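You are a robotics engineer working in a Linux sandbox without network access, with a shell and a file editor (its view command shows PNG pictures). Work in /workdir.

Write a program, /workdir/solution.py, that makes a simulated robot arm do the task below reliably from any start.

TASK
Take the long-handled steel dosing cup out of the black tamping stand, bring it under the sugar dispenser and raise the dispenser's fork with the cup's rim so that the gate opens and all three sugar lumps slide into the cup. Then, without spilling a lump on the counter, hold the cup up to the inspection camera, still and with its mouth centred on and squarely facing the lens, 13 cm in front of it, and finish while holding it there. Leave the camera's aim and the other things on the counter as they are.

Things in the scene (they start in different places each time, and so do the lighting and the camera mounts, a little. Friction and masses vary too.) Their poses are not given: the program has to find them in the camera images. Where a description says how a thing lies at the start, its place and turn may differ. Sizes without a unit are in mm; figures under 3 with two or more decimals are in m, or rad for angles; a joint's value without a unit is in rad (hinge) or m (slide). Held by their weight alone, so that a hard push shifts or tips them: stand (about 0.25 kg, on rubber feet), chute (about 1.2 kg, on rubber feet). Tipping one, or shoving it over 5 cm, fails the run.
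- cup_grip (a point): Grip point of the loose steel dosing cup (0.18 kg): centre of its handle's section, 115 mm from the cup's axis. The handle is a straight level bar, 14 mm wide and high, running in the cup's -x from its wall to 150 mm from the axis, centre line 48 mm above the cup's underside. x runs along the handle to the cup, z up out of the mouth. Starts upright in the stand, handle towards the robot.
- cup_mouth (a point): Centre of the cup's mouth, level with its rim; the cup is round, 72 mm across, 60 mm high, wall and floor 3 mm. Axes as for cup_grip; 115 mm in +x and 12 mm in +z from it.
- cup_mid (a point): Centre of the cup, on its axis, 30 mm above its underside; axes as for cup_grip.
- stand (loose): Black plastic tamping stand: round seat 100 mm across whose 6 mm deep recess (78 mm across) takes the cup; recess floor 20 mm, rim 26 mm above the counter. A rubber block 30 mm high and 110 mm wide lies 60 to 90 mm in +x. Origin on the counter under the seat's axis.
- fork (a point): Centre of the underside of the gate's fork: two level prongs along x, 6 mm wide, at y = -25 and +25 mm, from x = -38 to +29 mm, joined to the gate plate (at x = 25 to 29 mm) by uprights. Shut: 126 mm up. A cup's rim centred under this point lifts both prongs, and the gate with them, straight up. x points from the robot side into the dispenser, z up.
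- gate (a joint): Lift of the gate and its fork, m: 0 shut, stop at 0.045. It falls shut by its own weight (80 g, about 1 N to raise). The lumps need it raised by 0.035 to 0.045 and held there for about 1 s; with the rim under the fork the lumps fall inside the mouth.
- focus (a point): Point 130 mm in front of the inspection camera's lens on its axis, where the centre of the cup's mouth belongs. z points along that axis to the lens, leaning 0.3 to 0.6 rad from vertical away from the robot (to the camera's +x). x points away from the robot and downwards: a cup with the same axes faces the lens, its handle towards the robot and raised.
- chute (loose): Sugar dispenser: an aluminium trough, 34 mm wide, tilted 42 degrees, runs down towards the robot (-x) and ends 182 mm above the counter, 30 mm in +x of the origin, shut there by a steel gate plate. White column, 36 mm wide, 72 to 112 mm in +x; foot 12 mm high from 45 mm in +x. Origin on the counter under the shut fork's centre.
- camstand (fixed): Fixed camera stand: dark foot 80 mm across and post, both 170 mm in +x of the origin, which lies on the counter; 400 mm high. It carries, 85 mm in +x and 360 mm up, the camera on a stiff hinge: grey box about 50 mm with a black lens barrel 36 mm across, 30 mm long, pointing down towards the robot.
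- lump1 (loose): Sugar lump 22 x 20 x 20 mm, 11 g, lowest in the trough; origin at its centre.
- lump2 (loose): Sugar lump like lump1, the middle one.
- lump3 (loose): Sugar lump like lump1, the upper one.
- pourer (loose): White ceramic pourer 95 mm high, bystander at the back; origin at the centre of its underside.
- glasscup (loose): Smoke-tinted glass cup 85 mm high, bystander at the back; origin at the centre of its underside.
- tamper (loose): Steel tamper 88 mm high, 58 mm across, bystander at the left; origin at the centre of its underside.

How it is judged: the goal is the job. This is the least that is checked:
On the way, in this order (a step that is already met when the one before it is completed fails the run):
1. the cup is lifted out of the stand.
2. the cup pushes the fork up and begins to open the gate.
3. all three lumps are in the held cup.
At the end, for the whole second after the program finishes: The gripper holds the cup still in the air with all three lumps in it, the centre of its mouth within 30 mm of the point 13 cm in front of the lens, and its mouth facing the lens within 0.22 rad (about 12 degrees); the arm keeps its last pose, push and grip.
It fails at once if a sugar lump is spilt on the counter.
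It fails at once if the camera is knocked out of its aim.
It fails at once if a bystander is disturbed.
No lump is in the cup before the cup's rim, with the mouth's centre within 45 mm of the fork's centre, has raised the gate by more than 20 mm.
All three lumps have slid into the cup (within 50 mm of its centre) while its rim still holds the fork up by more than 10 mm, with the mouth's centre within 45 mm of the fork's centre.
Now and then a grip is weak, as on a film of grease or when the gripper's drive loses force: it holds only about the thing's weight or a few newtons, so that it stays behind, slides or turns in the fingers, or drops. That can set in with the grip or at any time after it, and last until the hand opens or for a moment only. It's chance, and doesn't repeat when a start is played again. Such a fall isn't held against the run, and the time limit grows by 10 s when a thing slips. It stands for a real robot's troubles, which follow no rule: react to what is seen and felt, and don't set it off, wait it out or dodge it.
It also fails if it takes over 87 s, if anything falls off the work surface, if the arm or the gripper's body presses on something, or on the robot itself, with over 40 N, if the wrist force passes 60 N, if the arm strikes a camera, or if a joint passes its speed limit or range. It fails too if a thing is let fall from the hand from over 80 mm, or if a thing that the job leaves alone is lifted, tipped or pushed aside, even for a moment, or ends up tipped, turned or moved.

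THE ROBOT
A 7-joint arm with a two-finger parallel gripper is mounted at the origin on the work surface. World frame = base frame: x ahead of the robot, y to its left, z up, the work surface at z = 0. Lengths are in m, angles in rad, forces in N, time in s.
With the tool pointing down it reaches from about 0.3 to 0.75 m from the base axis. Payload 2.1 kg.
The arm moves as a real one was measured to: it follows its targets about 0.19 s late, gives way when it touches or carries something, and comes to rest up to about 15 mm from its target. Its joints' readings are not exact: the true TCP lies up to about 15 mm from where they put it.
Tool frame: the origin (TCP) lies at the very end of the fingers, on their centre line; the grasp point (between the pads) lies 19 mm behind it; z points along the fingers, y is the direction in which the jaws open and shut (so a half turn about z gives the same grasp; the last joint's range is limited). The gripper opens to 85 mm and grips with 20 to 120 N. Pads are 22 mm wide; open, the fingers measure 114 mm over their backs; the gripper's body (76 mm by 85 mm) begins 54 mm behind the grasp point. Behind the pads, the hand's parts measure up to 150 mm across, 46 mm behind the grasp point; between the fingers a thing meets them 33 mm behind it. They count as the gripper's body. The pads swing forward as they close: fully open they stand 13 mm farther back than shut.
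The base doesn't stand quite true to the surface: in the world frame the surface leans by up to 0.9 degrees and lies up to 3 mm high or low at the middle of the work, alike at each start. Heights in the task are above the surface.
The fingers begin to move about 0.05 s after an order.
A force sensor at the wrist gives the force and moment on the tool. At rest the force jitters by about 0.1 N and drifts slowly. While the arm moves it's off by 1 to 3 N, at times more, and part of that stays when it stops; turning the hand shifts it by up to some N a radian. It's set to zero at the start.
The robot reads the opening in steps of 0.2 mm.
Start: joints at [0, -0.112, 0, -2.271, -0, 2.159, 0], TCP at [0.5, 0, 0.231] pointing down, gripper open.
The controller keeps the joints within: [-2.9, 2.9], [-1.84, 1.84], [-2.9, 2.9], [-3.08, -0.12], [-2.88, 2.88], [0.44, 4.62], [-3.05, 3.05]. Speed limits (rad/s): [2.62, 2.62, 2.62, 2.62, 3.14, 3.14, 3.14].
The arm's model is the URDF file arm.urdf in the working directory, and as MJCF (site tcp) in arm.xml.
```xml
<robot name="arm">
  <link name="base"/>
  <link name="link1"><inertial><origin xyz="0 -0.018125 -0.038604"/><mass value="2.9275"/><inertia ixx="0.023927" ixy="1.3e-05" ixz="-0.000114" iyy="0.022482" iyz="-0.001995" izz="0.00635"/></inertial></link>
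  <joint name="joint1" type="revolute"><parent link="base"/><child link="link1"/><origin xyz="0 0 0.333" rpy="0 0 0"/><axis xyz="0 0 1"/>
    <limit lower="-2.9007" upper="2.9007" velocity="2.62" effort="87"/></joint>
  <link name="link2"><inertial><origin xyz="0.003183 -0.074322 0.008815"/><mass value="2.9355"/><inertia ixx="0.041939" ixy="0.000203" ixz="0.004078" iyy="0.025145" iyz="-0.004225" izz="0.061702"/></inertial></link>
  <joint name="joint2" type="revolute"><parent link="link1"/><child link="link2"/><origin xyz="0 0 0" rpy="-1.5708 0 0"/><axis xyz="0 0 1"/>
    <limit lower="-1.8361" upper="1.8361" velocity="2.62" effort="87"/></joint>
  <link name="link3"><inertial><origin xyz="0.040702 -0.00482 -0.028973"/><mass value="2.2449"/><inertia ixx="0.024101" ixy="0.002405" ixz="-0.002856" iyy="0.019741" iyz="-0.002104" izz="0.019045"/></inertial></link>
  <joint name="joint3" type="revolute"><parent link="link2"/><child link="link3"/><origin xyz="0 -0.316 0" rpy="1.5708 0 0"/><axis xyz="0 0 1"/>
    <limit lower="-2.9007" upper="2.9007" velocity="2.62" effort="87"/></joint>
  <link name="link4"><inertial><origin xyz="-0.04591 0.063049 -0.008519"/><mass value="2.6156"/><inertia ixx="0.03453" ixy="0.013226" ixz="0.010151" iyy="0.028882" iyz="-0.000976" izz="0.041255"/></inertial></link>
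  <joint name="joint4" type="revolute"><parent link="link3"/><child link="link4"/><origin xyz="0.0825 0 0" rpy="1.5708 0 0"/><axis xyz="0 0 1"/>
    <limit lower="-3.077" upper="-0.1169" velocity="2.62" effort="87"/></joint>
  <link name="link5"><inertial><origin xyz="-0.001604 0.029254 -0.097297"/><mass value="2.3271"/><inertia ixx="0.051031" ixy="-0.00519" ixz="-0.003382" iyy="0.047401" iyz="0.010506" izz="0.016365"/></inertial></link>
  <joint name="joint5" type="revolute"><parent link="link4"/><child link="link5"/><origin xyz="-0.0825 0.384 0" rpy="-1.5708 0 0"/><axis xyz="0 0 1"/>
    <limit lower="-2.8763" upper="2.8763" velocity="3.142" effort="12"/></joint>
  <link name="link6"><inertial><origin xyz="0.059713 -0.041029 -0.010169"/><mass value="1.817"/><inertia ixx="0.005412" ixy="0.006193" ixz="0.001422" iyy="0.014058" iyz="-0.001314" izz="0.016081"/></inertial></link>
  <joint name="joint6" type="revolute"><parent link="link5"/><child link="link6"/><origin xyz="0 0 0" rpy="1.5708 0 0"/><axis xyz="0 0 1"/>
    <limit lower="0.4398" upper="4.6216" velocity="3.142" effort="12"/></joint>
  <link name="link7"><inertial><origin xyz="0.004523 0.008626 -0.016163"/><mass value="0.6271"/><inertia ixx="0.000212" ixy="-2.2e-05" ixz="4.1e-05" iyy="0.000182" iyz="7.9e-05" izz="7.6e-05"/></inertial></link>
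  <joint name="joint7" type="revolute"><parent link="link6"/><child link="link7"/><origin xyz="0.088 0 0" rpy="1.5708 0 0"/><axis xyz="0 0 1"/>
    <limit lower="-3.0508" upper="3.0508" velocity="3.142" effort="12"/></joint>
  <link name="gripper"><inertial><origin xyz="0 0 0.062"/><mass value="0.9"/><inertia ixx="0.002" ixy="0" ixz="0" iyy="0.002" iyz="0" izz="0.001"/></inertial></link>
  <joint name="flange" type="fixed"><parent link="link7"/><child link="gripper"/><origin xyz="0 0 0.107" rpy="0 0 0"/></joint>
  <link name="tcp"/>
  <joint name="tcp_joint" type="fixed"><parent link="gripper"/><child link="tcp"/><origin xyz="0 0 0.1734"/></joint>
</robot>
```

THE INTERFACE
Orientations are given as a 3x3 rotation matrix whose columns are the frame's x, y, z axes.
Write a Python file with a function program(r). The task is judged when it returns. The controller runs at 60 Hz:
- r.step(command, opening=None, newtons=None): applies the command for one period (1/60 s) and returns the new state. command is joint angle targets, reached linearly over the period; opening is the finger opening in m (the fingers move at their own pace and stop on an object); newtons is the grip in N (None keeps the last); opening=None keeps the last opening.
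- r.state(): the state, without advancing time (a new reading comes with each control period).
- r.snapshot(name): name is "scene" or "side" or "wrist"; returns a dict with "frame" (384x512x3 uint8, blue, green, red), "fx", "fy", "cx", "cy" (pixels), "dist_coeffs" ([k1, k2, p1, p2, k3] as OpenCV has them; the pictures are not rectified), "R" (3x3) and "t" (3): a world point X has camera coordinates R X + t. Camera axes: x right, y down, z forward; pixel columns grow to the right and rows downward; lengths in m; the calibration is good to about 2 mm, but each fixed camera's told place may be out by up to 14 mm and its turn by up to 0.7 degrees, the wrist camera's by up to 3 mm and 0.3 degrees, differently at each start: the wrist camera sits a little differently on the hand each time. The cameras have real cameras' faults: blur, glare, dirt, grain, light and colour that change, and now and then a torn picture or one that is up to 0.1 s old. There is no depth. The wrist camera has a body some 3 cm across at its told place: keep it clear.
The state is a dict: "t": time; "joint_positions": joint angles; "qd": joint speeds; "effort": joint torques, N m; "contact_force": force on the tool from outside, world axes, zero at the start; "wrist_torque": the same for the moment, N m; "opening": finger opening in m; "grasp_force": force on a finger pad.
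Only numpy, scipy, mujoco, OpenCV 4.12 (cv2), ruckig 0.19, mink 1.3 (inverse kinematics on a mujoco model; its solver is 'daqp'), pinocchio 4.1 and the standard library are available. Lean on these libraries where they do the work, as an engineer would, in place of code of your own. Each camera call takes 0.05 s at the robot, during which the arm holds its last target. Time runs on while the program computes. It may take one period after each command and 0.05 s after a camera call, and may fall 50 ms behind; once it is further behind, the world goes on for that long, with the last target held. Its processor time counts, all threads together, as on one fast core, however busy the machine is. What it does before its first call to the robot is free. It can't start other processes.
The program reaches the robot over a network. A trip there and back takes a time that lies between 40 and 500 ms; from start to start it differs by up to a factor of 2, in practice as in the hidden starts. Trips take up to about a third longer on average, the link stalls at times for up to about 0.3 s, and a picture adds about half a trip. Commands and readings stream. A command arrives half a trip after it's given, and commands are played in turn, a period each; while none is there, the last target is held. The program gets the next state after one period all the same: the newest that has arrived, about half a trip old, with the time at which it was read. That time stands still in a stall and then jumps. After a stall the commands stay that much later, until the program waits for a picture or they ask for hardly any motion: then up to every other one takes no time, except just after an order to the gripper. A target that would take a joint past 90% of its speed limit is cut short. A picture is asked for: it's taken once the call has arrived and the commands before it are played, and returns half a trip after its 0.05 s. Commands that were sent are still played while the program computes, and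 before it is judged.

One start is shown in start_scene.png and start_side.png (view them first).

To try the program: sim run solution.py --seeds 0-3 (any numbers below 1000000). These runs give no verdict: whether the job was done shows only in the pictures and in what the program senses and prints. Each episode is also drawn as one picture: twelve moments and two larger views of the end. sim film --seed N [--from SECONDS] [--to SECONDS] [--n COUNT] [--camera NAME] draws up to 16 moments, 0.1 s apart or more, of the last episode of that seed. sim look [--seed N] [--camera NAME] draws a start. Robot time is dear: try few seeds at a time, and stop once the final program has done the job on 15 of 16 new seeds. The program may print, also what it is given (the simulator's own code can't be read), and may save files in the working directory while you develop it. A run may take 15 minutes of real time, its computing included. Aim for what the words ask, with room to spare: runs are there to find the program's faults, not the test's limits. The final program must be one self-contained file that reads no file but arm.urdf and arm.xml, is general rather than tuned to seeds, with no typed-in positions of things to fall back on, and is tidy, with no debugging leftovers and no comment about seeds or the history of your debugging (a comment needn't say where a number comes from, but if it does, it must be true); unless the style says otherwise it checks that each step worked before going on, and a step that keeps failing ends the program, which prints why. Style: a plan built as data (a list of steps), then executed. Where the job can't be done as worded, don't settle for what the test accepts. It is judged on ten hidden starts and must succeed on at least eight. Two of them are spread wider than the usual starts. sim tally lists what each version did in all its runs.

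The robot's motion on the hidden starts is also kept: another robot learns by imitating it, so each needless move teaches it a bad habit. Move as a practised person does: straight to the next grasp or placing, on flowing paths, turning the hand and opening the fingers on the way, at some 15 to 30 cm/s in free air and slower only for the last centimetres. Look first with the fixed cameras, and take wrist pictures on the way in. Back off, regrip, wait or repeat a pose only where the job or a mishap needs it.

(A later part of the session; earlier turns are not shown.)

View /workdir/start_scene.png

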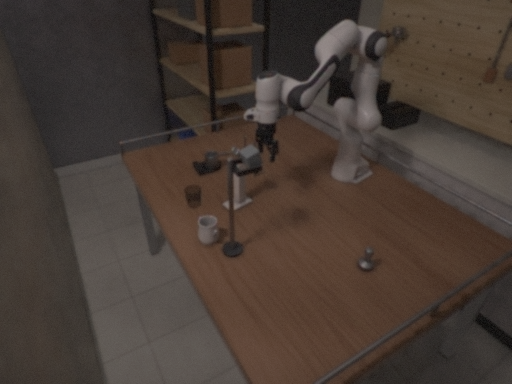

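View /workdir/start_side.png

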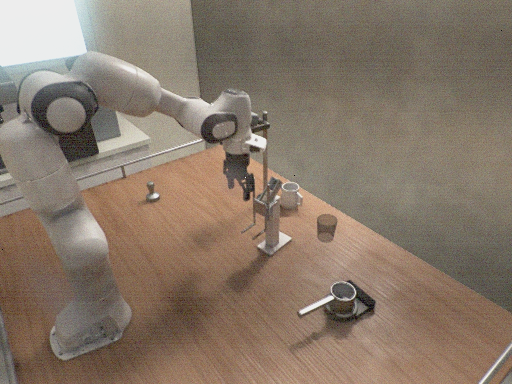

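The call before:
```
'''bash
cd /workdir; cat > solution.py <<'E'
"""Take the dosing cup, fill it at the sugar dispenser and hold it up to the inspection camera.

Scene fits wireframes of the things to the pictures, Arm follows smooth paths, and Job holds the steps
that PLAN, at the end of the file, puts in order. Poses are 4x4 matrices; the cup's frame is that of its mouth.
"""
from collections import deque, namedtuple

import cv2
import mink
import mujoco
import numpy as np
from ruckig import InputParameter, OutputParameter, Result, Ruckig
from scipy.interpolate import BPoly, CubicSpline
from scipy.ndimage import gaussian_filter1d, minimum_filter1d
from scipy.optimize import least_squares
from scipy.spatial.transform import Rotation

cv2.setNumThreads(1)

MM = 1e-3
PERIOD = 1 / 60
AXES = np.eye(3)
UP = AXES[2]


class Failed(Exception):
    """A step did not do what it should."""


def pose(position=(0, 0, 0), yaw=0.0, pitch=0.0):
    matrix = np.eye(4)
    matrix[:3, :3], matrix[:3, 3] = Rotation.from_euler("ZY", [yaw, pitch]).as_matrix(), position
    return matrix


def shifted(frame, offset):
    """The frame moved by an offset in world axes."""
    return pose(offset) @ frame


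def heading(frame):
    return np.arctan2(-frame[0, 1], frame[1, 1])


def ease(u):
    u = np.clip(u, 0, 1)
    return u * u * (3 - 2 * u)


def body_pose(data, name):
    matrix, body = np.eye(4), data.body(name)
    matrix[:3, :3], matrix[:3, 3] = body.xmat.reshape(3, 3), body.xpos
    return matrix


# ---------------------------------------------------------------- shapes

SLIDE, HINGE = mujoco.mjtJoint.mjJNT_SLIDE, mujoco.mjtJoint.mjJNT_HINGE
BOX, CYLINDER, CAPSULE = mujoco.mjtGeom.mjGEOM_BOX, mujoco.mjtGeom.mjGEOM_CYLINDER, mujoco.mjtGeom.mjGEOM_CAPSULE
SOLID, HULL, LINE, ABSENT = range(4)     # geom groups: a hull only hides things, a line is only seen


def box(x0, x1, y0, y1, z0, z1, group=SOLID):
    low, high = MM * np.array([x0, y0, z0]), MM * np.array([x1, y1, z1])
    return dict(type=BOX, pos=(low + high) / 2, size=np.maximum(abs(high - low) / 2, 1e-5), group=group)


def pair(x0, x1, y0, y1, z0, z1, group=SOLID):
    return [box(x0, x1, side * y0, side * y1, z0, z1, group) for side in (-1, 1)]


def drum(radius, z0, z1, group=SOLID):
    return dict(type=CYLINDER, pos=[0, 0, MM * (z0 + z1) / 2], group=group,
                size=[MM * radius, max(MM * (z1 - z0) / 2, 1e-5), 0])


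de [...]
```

View /workdir/pics/z.png

```text
0 lean 0.35  0.7s e9.3 2.5s e0.3 4.4s e115.3 7.1s e0.5 10.8s e0.4 14.8s e1.1 lim 0.31 v 3.55 cpu [0.69 0.05 0.02 0.05] gap [45, 16, 44]
1 lean 0.35  0.7s e7.0 2.1s e0.5 3.9s e115.1 6.5s e0.1 10.3s e1.0 14.9s e0.2 lim 0.46 v 1.68 cpu [1.08 0.02 0.02 0.07 0.03 0.05] gap [142, 16, 54]
2 lean 0.35  0.7s e9.8 2.9s e0.7 4.8s e115.3 7.9s e0.4 11.7s e0.7 15.4s e0.3 lim 0.44 v 2.71 cpu [0.86 0.05 0.07] gap [98, 17, 42]
3 lean 0.35  0.7s e6.5 2.1s e0.5 3.9s e114.6 6.4s e0.3 10.1s e1.4 14.5s e0.2 lim 0.32 v 2.07 cpu [0.75 0.02 0.08 0.02 0.07] gap [160, 17, 44]
4 lean 0.35  0.7s e8.7 2.6s e0.8 4.4s e115.0 7.3s e0.4 11.1s e0.6 14.9s e1.1 lim 0.36 v 4.34 cpu [0.71 0.02 0.04 0.02 0.05] gap [86, 16, 46]
5 lean 0.35  0.7s e6.3 2.8s e0.1 4.6s e115.0 8.5s e0.1 12.3s e1.1 16.2s e0.3 lim 0.35 v 2.67 cpu [0.73 0.03 0.02 0.09] gap [86, 17, 51]
6 lean 0.35  0.7s e8.2 2.5s e0.3 4.4s e115.2 8.1s e0.1 11.8s e0.9 15.5s e1.0 lim 0.29 v 2.91 cpu [1.04 0.02 0.02 0.07 0.02 0.09] gap [118, 17, 37]
7 lean 0.15  0.7s e8.3 2.8s e0.2 4.7s e116.6 7.6s e0.2 11.3s e0.2 15.3s e1.0 lim 0.13 v 1.25 cpu [0.99 0.02 0.07 0.02 0.08] gap [-9, 16, 44]
8 lean 0.35  0.7s e5.2 2.6s e0.6 4.4s e115.2 8.3s e0.0 12.0s e1.0 15.8s e0.6 lim 0.29 v 3.22 cpu [0.73 0.04 0.03 0.06] gap [131, 17, 40]
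9 lean 0.35  0.7s e10.4 2.7s e0.5 4.6s e115.3 7.4s e0.6 11.2s e0.7 15.1s e0.2 lim 0.41 v 2.83 cpu [0.91 0.05 0.06] gap [131, 17, 47]
10 lean 0.35  0.7s e7.4 2.6s e0.4 4.5s e115.5 7.3s e0.2 11.0s e0.6 14.8s e1.1 lim 0.42 v 1.23 cpu [0.66 0.03 0.05] gap [112, 16, 43]
11 lean 0.35  0.7s e6.5 2.2s e0.4 4.1s e115.3 6.8s e0.1 10.5s e0.7 15.2s e0.3 lim 0.34 v 6.31 cpu [0.76 0.02 0.05 0.02 0.06] gap [117, 15, 52]
12 lean 0.35  0.7s e8.7 2.3s e0.6 4.2s e114.7 6.7s e0.6 10.5s e0.4 14.6s e0.9 lim 0.25 v 2.24 cpu [0.94 0.02 0.02 0.06 0.06] gap [81, 16, 51]
13 lean 0.35  0.7s e7.7 2.8s e0.1 4.6s e115.5 7.5s e0.4 11.2s e0.5 15.3s e1.1 lim 0.36 v 4.67 cpu [0.98 0.02 0.02 0.08 0.02 0.05] gap [53, 14, 45]
14 lean 0.35  0.7s e7.7 2.3s e0.2 4.1s e115.3 6.7s e0.1 10.4s e0.9 14.9s e0.2 lim 0.38 v 1.95 cpu [1.11 0.02 0.06 0.02 0.05] gap [120, 16, 53]
15 lean 0.35  0.7s e8.7 3.2s e0.1 5.0s e116.3 9.0s e0.1 12.7s e0.8 16.6s e0.3 lim 0.18 v 7.32 cpu [0.85 0.07 0.06] gap [23, 17, 41]
```

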